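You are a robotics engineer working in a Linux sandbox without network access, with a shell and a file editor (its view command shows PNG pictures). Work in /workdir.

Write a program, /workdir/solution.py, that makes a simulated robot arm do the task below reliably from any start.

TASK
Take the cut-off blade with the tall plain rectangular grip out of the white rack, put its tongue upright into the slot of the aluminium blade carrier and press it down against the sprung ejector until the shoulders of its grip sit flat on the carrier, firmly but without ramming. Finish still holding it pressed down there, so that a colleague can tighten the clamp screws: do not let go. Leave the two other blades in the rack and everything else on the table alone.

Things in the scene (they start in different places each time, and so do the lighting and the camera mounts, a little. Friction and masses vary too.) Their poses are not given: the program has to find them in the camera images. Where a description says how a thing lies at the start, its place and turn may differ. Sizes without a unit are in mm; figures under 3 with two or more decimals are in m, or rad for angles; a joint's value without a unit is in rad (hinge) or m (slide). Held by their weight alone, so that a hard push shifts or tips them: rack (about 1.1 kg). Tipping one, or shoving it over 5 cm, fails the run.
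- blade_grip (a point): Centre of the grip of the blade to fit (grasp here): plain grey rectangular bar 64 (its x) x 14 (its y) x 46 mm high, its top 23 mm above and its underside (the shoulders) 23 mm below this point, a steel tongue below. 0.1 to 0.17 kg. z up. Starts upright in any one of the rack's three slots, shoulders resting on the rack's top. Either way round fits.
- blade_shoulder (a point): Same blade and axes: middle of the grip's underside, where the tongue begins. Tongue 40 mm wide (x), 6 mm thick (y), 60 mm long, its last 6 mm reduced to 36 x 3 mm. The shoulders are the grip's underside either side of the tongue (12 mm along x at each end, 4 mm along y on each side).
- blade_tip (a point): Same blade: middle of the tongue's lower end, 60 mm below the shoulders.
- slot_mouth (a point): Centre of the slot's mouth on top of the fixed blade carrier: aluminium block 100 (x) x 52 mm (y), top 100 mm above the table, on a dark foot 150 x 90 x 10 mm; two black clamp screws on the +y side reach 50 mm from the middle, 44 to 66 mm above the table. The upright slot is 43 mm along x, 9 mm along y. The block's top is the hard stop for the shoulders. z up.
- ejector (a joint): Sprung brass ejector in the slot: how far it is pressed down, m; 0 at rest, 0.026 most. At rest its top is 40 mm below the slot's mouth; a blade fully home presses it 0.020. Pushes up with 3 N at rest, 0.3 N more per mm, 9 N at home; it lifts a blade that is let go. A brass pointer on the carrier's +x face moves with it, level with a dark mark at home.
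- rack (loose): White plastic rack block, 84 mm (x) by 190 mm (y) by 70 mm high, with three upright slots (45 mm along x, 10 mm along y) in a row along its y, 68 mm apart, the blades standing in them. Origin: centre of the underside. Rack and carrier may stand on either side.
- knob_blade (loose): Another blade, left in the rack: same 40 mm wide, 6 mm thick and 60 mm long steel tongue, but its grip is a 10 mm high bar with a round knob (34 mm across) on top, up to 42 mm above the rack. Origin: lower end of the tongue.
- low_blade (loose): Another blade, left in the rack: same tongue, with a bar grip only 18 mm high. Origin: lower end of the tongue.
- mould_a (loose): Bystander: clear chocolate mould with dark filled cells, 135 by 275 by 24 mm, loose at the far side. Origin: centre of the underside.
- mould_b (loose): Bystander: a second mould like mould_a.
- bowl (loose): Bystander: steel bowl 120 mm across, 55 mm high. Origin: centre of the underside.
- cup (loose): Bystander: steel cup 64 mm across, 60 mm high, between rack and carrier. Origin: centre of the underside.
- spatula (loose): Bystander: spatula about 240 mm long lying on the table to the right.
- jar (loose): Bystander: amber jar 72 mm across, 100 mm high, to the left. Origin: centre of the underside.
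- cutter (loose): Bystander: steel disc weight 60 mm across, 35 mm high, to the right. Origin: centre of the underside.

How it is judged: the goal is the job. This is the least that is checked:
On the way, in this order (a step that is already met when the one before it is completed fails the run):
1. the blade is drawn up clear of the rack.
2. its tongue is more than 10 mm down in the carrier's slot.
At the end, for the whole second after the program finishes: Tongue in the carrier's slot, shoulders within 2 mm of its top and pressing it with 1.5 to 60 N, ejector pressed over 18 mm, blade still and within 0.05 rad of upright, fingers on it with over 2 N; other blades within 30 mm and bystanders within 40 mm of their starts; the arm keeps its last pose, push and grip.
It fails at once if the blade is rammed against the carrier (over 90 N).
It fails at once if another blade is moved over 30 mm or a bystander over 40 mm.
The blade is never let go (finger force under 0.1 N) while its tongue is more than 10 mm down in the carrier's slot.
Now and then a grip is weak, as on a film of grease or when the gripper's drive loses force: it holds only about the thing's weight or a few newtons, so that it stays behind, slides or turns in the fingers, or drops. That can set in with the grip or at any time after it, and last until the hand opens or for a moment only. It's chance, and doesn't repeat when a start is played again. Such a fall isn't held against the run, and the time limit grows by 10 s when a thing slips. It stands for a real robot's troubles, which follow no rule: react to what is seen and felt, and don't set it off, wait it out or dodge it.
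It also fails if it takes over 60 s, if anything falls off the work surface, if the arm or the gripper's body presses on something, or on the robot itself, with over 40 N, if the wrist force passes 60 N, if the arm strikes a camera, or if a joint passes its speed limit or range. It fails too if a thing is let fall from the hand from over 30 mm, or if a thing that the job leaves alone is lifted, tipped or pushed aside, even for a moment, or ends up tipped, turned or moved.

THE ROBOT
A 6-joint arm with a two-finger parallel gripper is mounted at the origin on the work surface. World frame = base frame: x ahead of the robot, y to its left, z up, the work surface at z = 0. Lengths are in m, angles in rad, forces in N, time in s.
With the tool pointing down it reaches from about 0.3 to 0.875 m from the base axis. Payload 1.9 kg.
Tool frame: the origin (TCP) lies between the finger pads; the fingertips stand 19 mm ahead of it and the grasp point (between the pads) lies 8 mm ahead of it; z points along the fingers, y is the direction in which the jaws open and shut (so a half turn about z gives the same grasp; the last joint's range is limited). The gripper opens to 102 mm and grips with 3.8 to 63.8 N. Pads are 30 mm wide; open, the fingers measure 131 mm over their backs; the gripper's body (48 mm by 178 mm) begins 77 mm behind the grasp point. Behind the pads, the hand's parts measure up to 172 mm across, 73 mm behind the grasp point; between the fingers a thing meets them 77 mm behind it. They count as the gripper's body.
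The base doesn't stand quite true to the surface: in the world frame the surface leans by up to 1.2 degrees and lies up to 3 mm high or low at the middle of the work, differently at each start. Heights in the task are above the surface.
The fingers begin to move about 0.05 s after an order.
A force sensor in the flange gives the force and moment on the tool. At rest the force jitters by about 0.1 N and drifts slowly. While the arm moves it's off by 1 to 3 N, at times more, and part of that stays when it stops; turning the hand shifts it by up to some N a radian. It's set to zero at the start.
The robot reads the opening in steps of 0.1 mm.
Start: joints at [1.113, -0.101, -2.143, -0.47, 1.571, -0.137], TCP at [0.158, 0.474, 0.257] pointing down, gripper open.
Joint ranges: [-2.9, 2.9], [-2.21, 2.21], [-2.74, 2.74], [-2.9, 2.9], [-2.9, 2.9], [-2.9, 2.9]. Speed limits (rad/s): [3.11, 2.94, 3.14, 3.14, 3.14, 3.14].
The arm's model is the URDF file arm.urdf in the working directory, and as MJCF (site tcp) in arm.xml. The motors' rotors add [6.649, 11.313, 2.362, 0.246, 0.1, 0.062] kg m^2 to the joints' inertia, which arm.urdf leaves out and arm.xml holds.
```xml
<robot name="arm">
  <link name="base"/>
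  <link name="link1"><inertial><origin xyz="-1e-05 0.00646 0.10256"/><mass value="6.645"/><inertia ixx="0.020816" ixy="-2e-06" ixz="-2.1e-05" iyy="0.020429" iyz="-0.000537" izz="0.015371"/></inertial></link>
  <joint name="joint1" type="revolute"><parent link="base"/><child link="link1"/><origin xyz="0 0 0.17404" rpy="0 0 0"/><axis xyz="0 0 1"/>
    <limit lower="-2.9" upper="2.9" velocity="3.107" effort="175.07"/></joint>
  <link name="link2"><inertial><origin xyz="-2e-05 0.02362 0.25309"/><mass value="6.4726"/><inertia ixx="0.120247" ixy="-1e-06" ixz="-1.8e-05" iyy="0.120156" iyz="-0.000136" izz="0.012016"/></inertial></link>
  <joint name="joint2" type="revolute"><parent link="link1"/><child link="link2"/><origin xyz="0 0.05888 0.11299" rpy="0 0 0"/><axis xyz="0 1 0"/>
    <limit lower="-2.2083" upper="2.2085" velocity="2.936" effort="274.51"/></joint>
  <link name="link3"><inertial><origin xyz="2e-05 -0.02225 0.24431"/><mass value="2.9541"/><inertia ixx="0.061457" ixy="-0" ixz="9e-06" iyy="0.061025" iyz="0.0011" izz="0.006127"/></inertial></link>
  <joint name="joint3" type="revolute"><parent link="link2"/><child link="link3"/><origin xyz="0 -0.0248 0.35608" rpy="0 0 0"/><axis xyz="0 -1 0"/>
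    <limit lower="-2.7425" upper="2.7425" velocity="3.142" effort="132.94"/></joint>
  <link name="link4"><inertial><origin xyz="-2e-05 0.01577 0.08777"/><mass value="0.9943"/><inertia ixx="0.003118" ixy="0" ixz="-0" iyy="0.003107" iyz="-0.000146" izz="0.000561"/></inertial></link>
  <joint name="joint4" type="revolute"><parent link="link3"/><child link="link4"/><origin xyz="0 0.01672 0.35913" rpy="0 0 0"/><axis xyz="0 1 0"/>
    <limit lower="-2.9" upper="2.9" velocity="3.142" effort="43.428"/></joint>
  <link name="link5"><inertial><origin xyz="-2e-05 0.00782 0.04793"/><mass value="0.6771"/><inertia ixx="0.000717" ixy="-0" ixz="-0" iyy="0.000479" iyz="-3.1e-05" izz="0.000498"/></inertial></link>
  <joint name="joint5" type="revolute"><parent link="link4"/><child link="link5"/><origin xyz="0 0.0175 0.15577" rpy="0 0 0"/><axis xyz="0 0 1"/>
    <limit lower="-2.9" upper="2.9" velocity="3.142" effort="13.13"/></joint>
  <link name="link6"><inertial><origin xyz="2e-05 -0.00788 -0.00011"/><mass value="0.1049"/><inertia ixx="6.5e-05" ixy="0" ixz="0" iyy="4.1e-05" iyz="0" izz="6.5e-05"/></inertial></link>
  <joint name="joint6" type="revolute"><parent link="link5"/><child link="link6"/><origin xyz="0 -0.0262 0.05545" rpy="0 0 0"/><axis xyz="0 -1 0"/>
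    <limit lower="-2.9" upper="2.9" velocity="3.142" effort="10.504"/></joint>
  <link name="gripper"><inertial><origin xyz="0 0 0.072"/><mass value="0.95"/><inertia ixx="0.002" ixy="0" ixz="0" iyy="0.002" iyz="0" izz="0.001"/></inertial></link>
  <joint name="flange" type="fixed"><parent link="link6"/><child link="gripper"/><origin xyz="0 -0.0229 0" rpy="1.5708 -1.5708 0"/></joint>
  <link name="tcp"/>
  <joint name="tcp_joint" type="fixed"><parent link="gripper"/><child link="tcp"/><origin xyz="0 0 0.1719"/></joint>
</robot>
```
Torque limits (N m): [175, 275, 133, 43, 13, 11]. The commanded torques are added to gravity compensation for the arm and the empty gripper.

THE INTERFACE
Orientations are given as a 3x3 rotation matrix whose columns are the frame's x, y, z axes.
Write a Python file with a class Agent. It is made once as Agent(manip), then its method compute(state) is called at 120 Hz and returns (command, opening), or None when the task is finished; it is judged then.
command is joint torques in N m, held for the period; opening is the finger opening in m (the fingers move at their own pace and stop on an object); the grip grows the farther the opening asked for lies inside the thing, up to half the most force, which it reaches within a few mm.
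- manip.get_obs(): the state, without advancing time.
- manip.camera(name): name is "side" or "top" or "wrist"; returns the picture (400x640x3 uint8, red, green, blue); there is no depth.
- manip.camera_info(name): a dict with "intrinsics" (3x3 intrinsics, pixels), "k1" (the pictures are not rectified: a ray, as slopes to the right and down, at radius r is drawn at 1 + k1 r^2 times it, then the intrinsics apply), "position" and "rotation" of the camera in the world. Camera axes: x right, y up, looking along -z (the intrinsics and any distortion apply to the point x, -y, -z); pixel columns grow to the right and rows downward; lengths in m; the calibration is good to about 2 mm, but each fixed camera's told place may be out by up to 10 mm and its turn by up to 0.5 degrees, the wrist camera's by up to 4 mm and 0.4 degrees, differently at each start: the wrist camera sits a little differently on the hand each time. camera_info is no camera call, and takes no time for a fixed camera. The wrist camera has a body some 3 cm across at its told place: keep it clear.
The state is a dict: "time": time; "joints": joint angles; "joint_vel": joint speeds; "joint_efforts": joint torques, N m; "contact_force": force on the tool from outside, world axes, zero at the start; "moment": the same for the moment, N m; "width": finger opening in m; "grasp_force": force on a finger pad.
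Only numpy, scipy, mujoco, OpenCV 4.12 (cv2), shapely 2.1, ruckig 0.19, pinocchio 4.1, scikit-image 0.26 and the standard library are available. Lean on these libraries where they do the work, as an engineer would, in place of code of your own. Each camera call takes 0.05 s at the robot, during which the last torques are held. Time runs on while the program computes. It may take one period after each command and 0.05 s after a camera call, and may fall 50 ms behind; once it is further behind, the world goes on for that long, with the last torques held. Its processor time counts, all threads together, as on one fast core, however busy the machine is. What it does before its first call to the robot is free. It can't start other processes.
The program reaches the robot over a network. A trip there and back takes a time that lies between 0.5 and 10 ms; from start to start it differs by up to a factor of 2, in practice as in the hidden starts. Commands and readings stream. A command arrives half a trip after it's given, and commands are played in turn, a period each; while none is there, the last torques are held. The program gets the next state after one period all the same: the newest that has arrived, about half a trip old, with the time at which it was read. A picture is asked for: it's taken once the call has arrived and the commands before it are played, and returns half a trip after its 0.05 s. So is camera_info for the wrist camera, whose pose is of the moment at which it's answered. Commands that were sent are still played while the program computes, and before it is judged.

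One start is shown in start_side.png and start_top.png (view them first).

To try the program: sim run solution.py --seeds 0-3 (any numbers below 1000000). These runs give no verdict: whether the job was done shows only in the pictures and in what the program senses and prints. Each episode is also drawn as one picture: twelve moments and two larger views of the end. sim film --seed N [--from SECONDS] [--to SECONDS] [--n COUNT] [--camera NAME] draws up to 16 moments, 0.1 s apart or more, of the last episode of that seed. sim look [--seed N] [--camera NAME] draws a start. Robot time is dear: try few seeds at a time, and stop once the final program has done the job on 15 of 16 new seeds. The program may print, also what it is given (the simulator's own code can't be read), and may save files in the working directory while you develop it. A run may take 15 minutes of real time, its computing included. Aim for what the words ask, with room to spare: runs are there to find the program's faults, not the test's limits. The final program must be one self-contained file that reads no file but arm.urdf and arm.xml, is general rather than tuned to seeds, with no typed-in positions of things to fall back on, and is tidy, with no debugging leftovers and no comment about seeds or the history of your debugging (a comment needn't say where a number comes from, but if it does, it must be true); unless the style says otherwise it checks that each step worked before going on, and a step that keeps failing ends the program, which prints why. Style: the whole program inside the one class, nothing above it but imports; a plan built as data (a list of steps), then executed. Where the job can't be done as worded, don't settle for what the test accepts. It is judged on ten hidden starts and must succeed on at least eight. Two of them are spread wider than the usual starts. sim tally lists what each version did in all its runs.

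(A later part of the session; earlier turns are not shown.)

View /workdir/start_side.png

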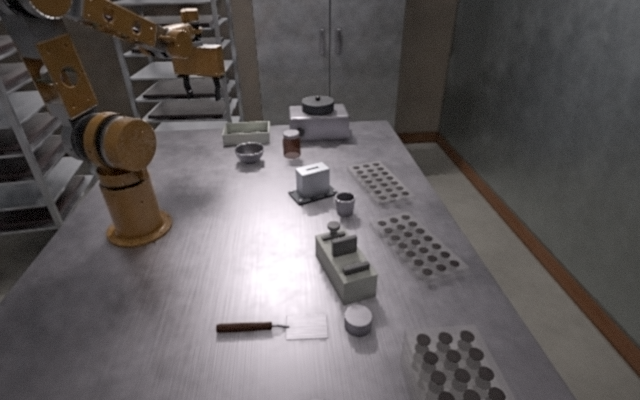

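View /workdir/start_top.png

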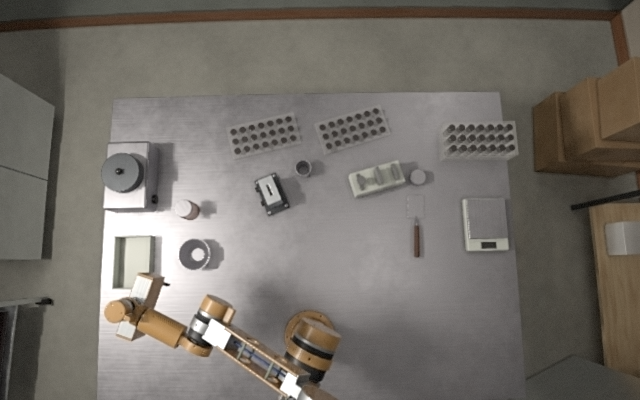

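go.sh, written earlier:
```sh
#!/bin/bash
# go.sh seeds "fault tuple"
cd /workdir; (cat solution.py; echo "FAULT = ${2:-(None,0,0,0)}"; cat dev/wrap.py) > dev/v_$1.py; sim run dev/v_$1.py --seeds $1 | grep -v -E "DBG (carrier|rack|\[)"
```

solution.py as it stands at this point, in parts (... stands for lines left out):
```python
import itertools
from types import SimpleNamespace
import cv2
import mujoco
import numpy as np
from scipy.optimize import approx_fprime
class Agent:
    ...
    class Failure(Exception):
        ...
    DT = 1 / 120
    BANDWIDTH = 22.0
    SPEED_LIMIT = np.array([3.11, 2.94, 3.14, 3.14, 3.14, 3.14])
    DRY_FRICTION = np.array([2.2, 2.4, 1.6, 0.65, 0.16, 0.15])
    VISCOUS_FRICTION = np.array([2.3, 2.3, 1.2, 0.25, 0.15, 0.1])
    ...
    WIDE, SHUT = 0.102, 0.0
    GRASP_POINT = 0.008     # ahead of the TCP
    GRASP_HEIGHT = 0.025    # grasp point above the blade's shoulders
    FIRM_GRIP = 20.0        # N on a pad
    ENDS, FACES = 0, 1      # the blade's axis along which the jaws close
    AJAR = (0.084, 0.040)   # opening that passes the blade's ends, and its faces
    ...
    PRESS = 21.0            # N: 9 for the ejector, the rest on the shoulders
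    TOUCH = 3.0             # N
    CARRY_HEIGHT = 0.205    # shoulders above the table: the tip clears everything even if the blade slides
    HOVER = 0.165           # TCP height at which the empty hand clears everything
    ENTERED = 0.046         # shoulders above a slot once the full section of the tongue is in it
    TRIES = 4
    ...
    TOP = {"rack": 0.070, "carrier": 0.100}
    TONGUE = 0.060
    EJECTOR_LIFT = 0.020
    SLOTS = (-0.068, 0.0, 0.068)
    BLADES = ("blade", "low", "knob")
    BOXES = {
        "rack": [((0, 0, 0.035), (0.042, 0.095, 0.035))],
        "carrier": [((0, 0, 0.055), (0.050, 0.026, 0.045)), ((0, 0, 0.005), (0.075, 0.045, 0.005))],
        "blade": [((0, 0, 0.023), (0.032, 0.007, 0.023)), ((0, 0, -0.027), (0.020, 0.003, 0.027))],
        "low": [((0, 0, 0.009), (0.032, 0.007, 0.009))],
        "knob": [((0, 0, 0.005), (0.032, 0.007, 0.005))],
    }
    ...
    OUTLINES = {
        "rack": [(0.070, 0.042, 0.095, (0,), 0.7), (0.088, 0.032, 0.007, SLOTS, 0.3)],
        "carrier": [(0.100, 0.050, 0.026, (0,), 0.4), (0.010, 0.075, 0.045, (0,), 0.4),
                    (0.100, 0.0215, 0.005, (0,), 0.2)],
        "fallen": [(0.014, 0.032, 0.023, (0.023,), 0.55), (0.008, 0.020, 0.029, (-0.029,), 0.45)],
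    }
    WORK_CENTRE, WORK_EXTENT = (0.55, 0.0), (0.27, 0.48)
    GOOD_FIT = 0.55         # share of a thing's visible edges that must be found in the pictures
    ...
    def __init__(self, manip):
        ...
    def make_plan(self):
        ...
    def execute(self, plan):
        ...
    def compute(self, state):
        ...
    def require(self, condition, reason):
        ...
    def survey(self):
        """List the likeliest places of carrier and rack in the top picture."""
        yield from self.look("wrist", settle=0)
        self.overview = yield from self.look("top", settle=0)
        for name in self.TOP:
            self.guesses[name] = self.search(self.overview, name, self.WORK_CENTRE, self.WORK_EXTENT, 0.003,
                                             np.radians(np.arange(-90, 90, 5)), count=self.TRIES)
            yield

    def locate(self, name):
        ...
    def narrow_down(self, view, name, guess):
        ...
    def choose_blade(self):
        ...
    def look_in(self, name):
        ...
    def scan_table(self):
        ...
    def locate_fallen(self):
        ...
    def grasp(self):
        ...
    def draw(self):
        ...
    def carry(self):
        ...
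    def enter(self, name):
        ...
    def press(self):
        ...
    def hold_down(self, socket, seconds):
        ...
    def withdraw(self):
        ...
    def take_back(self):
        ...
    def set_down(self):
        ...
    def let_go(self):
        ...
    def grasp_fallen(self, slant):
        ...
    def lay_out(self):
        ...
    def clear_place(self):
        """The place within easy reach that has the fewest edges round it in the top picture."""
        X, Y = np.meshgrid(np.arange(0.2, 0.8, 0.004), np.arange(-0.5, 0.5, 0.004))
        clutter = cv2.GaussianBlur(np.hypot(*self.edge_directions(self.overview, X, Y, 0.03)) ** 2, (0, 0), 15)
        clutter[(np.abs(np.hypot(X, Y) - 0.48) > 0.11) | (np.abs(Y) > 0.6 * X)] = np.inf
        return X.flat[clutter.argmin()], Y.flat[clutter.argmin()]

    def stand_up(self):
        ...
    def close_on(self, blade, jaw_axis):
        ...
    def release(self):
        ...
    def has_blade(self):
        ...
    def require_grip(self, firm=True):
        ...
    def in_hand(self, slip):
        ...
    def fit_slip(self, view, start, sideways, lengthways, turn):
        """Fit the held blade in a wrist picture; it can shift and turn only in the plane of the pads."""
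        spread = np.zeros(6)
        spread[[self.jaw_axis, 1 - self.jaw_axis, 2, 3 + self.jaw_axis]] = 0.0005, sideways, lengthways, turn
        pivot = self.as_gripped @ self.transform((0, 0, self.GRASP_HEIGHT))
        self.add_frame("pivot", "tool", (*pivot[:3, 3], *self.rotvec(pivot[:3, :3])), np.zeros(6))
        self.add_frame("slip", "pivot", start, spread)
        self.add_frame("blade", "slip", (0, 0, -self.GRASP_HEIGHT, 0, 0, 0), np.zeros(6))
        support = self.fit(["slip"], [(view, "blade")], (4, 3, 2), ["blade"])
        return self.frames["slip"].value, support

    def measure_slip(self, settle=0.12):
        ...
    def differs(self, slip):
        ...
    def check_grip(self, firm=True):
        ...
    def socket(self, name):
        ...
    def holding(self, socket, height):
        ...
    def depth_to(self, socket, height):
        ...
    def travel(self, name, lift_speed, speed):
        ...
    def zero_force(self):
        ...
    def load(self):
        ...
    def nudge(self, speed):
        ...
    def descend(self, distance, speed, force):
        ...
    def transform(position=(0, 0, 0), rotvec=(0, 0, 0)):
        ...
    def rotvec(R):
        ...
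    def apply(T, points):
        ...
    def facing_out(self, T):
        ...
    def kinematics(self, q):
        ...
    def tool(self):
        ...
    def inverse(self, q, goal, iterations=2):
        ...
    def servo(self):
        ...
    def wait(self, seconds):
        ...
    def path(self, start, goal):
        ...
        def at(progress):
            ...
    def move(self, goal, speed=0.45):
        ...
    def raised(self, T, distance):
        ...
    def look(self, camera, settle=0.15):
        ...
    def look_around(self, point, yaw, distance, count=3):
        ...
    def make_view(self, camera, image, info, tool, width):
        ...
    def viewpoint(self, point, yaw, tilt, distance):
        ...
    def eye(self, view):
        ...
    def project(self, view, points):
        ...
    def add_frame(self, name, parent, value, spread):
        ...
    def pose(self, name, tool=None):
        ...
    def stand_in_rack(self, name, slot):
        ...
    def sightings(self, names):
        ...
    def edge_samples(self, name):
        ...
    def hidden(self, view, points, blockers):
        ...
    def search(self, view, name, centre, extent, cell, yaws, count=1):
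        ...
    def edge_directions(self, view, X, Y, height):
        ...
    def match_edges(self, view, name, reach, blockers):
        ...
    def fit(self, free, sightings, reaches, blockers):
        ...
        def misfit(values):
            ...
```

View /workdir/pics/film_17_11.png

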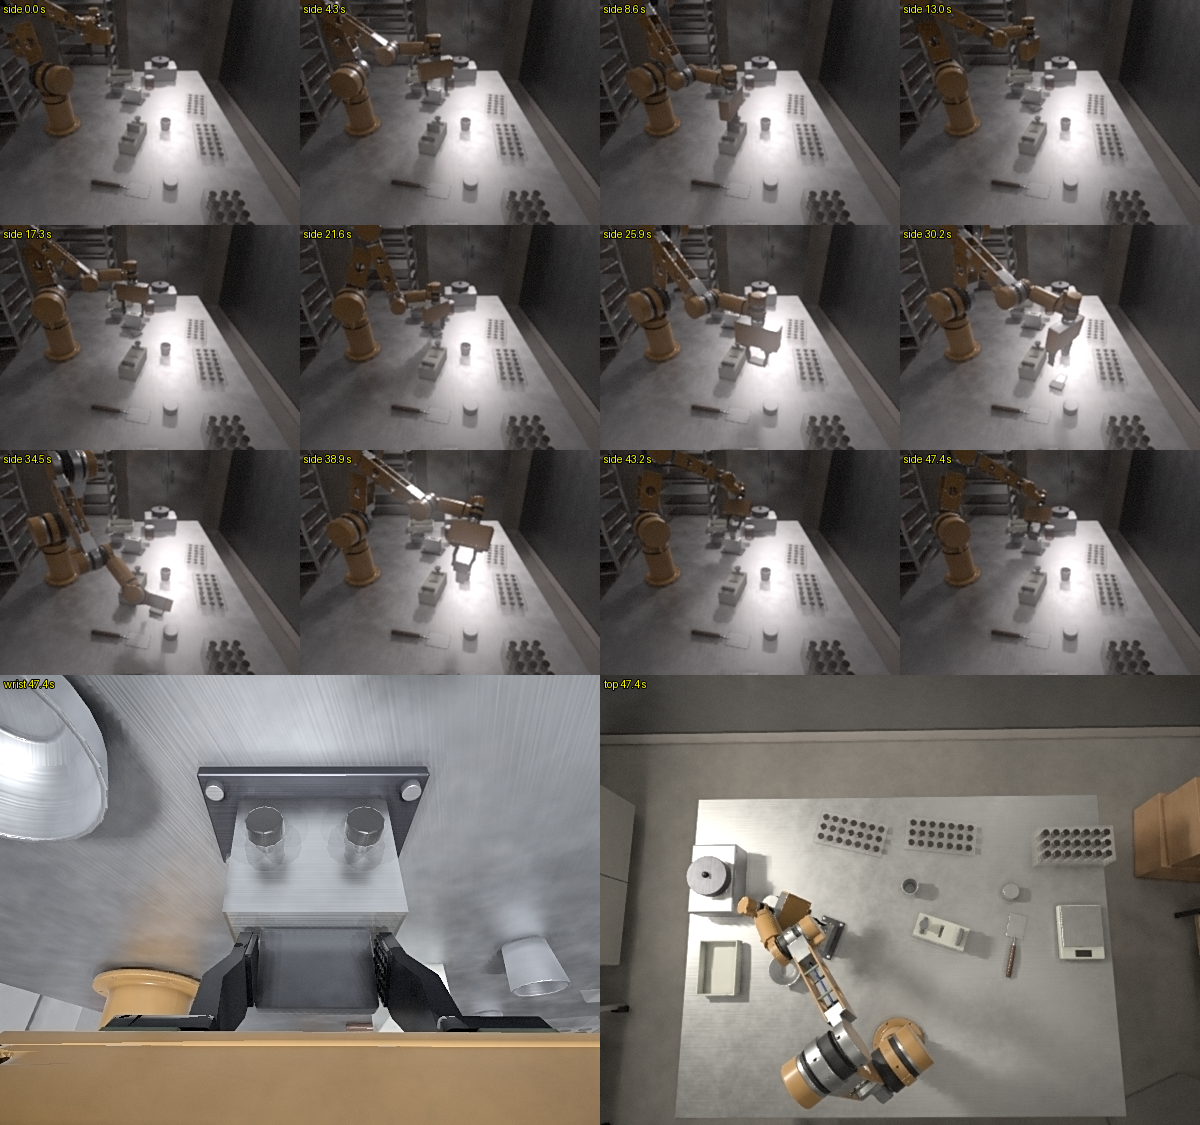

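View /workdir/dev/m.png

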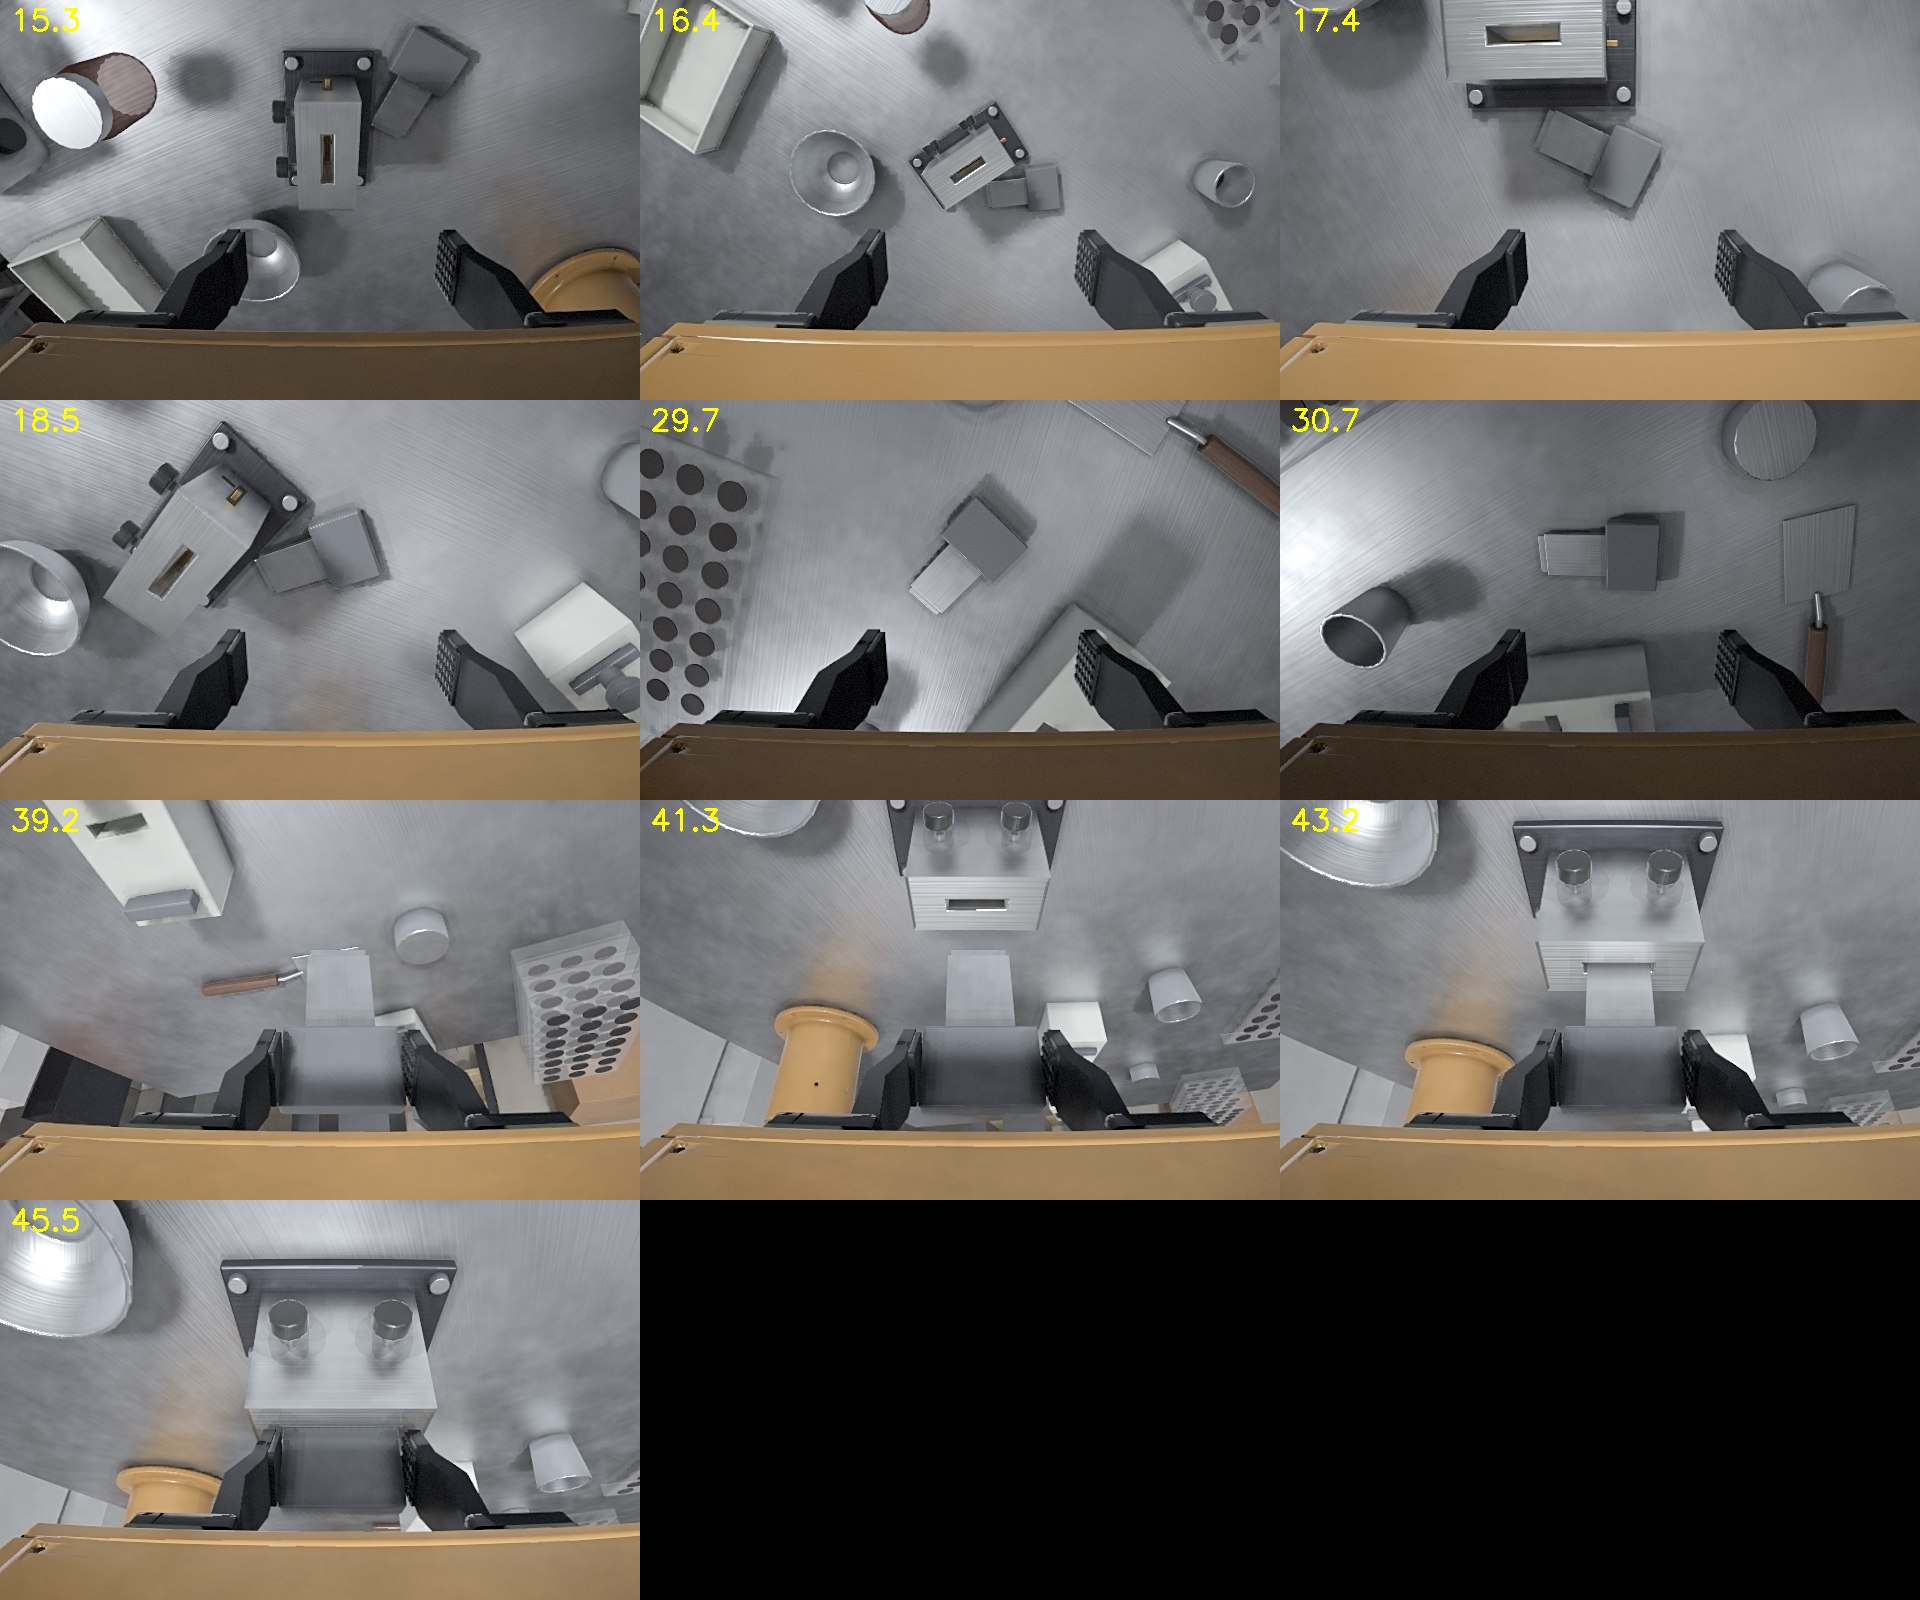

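```bash
cd /workdir; python - <<'E'
s=open('solution.py').read()
def rep(a,b):
    global s
    assert s.count(a)==1,a
    s=s.replace(a,b)
rep('''        """The place within easy reach that has the fewest edges round it in the top picture."""''','''        """A place near the base, away from rack and carrier, with few edges round it in the top picture."""''')
rep('''        clutter[(np.abs(np.hypot(X, Y) - 0.48) > 0.11) | (np.abs(Y) > 0.6 * X)] = np.inf
''','''        for name in self.TOP:
            x, y, _ = self.pose(name)[:3, 3]
            clutter += np.exp(-((X - x) ** 2 + (Y - y) ** 2) / 0.15 ** 2)
        clutter[(np.abs(np.hypot(X, Y) - 0.42) > 0.06) | (np.abs(Y) > 0.7 * X)] = np.inf
''')
rep('''(4, 3, 2), ["blade"])''','''(4, 3, 2), [*self.TOP, "blade"])''')
open('solution.py','w').write(s)
E
cat > dev/t4.py <<'E'
import sys,pickle,numpy as np,cv2,itertools,glob; sys.path.insert(0,'.')
from solution import Agent
q0=np.array([1.113, -0.101, -2.143, -0.47, 1.571, -0.137])
class M:
    def get_obs(s): return dict(joints=q0,time=0)
A=Agent(M())
d=pickle.load(open('dev/r_254526.pkl','rb')); v=d['views'][0]; A.mount=np.linalg.inv(v['tool'])@A.make_view('wrist',v['image'],v['info'],v['tool'],.1).told
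L=d['log']; f=np.linalg.norm(L[:,7:10],axis=1); print([(int(t),round(f[(L[:,0]>=t)&(L[:,0]<t+1)].max())) for t in range(18,46)])
def go(goal):
    g=A.move(goal); next(g); at=A.path(A.target if False else start[0],goal)
    for s in np.linspace(0,1,11): A.q=A.inverse(A.q,at(s),4)
    A.target=goal; start[0]=goal
bad=[];n=0
for x,y,yaw in itertools.product((.3,.34,.4,.55,.7,.76,.8),(-.45,-.3,-.08,.08,.3,.45),(-.8,-.4,0,.4,.8)):
    if np.hypot(x,y)>.85: continue
    A.q=q0.copy();A.target=A.kinematics(q0)[0];start=[A.target];n+=1
    yy=yaw
    if np.cos(yy)*x+np.sin(yy)*y<0: yy-=np.sign(yy)*np.pi
    try:
        for e,t in ((.8,0),(0,.25),(-.8,0)): go(A.viewpoint((x,y,.095),yy+e,t,.27))
        for z in (.24,.1): go(A.transform((x,y,z),(0,0,yy))@A.transform(rotvec=(np.pi,0,0)))
    except A.Failure: bad.append((x,y,yaw,e))
print(n,bad)
ims=[]
for fn in sorted(glob.glob('dev/r_*.pkl')):
    d=pickle.load(open(fn,'rb')); v=[v for v in d['views'] if v['camera']=='top'][0]
    for k in ('surface','rack','carrier'): A.add_frame(k,*d['frames'][k],np.zeros(6))
    A.overview=A.make_view('top',v['image'],v['info'],v['tool'],.1); x,y=A.clear_place()
    im=v['image'][...,::-1].copy(); cv2.circle(im,tuple(A.project(A.overview,np.array([x,y,0])).astype(int)),15,(0,0,255),2); ims.append(im[90:320,150:490])
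ims=ims[:10]
cv2.imwrite('dev/m.png',np.vstack([np.hstack(ims[:5]),np.hstack(ims[5:])]))
E
python dev/t4.py; dev/go.sh 12 '("draw",0,99,0.0143)'; dev/go.sh 13 '("carry",1.2,0.075,0.0148)'
```

View /workdir/dev/m.png

```text
[(18, 4), (19, 5), (20, 4), (21, 5), (22, 28), (23, 6), (24, 8), (25, 7), (26, 5), (27, 8), (28, 6), (29, 6), (30, 5), (31, 4), (32, 5), (33, 5), (34, 5), (35, 9), (36, 8), (37, 8), (38, 7), (39, 5), (40, 8), (41, 5), (42, 4), (43, 4), (44, 11), (45, 27)]
180 [(0.3, -0.08, -0.8, -0.8), (0.3, -0.08, -0.4, -0.8), (0.3, -0.08, 0, -0.8), (0.3, -0.08, 0.4, -0.8), (0.3, -0.08, 0.8, -0.8), (0.3, 0.08, -0.8, 0.8), (0.3, 0.08, -0.4, -0.8), (0.3, 0.08, 0, -0.8), (0.3, 0.08, 0.4, -0.8), (0.3, 0.08, 0.8, -0.8), (0.34, -0.08, -0.8, -0.8), (0.34, -0.08, -0.4, -0.8), (0.34, -0.08, 0, -0.8), (0.34, -0.08, 0.4, -0.8), (0.34, -0.08, 0.8, -0.8), (0.34, 0.08, -0.8, -0.8), (0.34, 0.08, -0.4, -0.8), (0.34, 0.08, 0, -0.8), (0.34, 0.08, 0.4, -0.8), (0.34, 0.08, 0.8, -0.8)]
seed 12: ran (26.9 s, 0.57 s of it while the program computed)
  peaks (forces smoothed over 0.04 s; joint_speed as a share of its limit): {'wrist_N': 21.09, 'joint_speed': 0.67}
  printed:
      > 0.0 survey
      > 0.3 locate carrier
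      > 4.6 locate rack
      > 8.0 choose blade
      > 8.3 grasp
    DBG grip [ 0.1 -0.2 -0.1  0.   0.4  0. ] 0.77
      > 10.2 draw
    DBG slip 11.2 [-0.1  0.   6.4  0.  46.6  0. ] 0.74 31.9
    11.2 s, 'draw' failed: the blade has slipped by 6 mm and 0.05 rad
      > 11.2 set down
    DBG set -0.004 [0.2 1.3 0.5]
      > 13.2 let go
      > 14.0 look in rack
    DBG again 0.78 [-0.0006 -0.0682  0.07    0.      0.      0.0067]
      > 15.9 grasp
    DBG grip [-0.6 -0.2 -0.   0.  -0.5  0. ] 0.81
      > 17.8 draw
    DBG slip 18.8 [ 0.1  0.  -2.4  0.   3.8  0. ] 0.78 31.9
      > 18.8 carry
    DBG slip 21.0 [-0.1  0.  -1.5  0.  18.6  0. ] 0.85 31.9
      > 21.0 enter carrier
    DBG enter carrier (0, 0) False 0.0459 [-1.   0.4 -0. ]
    DBG slip 23.2 [-0.1  0.  -1.6  0.  20.4  0. ] 0.81 31.9
      > 23.2 press
    DBG slip 25.2 [ 0.   0.  -1.4  0.  16.8  0. ] 0.86 31.9
    DBG press 0.3 [-1.   2.5 22.7]
    25.6 s, done: the blade is home and held down.
    /workdir/dev/r_259027.pkl
seed 12 drawn, picture: /workdir/pics/film_18_12.png
1 run
seed 13: ran (42.85 s, 0.72 s of it while the program computed)
  peaks (forces smoothed over 0.04 s; joint_speed as a share of its limit): {'wrist_N': 8.53, 'joint_speed': 0.69}
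  printed:
      > 0.0 survey
      > 0.4 locate carrier
      > 4.6 locate rack
      > 8.3 choose blade
      > 8.6 grasp
    DBG grip [-1.3  0.3 -0.2  0.   0.2  0. ] 0.78
      > 10.4 draw
    DBG slip 11.5 [ -0.    0.   -3.6   0.  -36.4   0. ] 0.77 31.9
      > 11.5 carry
    14.0 s, 'carry' failed: the blade is not in the hand
      > 14.0 take back
    14.0 s, 'take back' failed: the blade is not in the hand
      > 14.0 let go
      > 14.5 look in rack
    14.5 s, 'look in rack' failed: the blade was not over the rack
      > 14.5 look in carrier
    14.5 s, 'look in carrier' failed: the blade was not over the carrier
      > 14.5 scan table
    DBG scan [[0.562, 0.018, 3.351], [0.389, 0.348, 1.361], [0.699, 0.308, 1.78], [0.407, 0.268, 3.037]]
      > 15.9 locate fallen
    DBG fallen [0.562 0.018 3.351] [0.56  0.024 3.316] 0.68 [ 0.      0.      0.0057 -1.4989  0.      0.    ]
      > 18.0 pick up
    21.6 s, 'pick up' failed: something is in the hand's way
      > 21.6 locate fallen
    DBG fallen [0.56  0.024 3.316] [0.56  0.022 3.316] 0.67 [ 0.      0.      0.0058 -1.5183  0.      0.    ]
      > 23.4 pick up
    27.1 s, 'pick up' failed: something is in the hand's way
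      > 27.1 locate fallen
    DBG fallen [0.56  0.022 3.316] [0.572 0.028 3.491] 0.55 [ 0.      0.      0.0071 -1.5429  0.      0.    ]
      > 29.0 pick up
    DBG table 0.006250134835606491
    34.4 s, 'pick up' failed: the blade is not in the hand
      > 34.4 locate fallen
    DBG fallen [0.572 0.028 3.491] [0.576 0.036 3.665] 0.72 [ 0.      0.      0.0062 -1.5314  0.      0.    ]
      > 36.1 pick up
    DBG table 0.006250136607469314
    41.5 s, 'pick up' failed: the blade is not in the hand
    Giving up: 'pick up' has failed 4 times.
    /workdir/dev/r_314432.pkl
seed 13 drawn, picture: /workdir/pics/film_19_13.png
1 run
```

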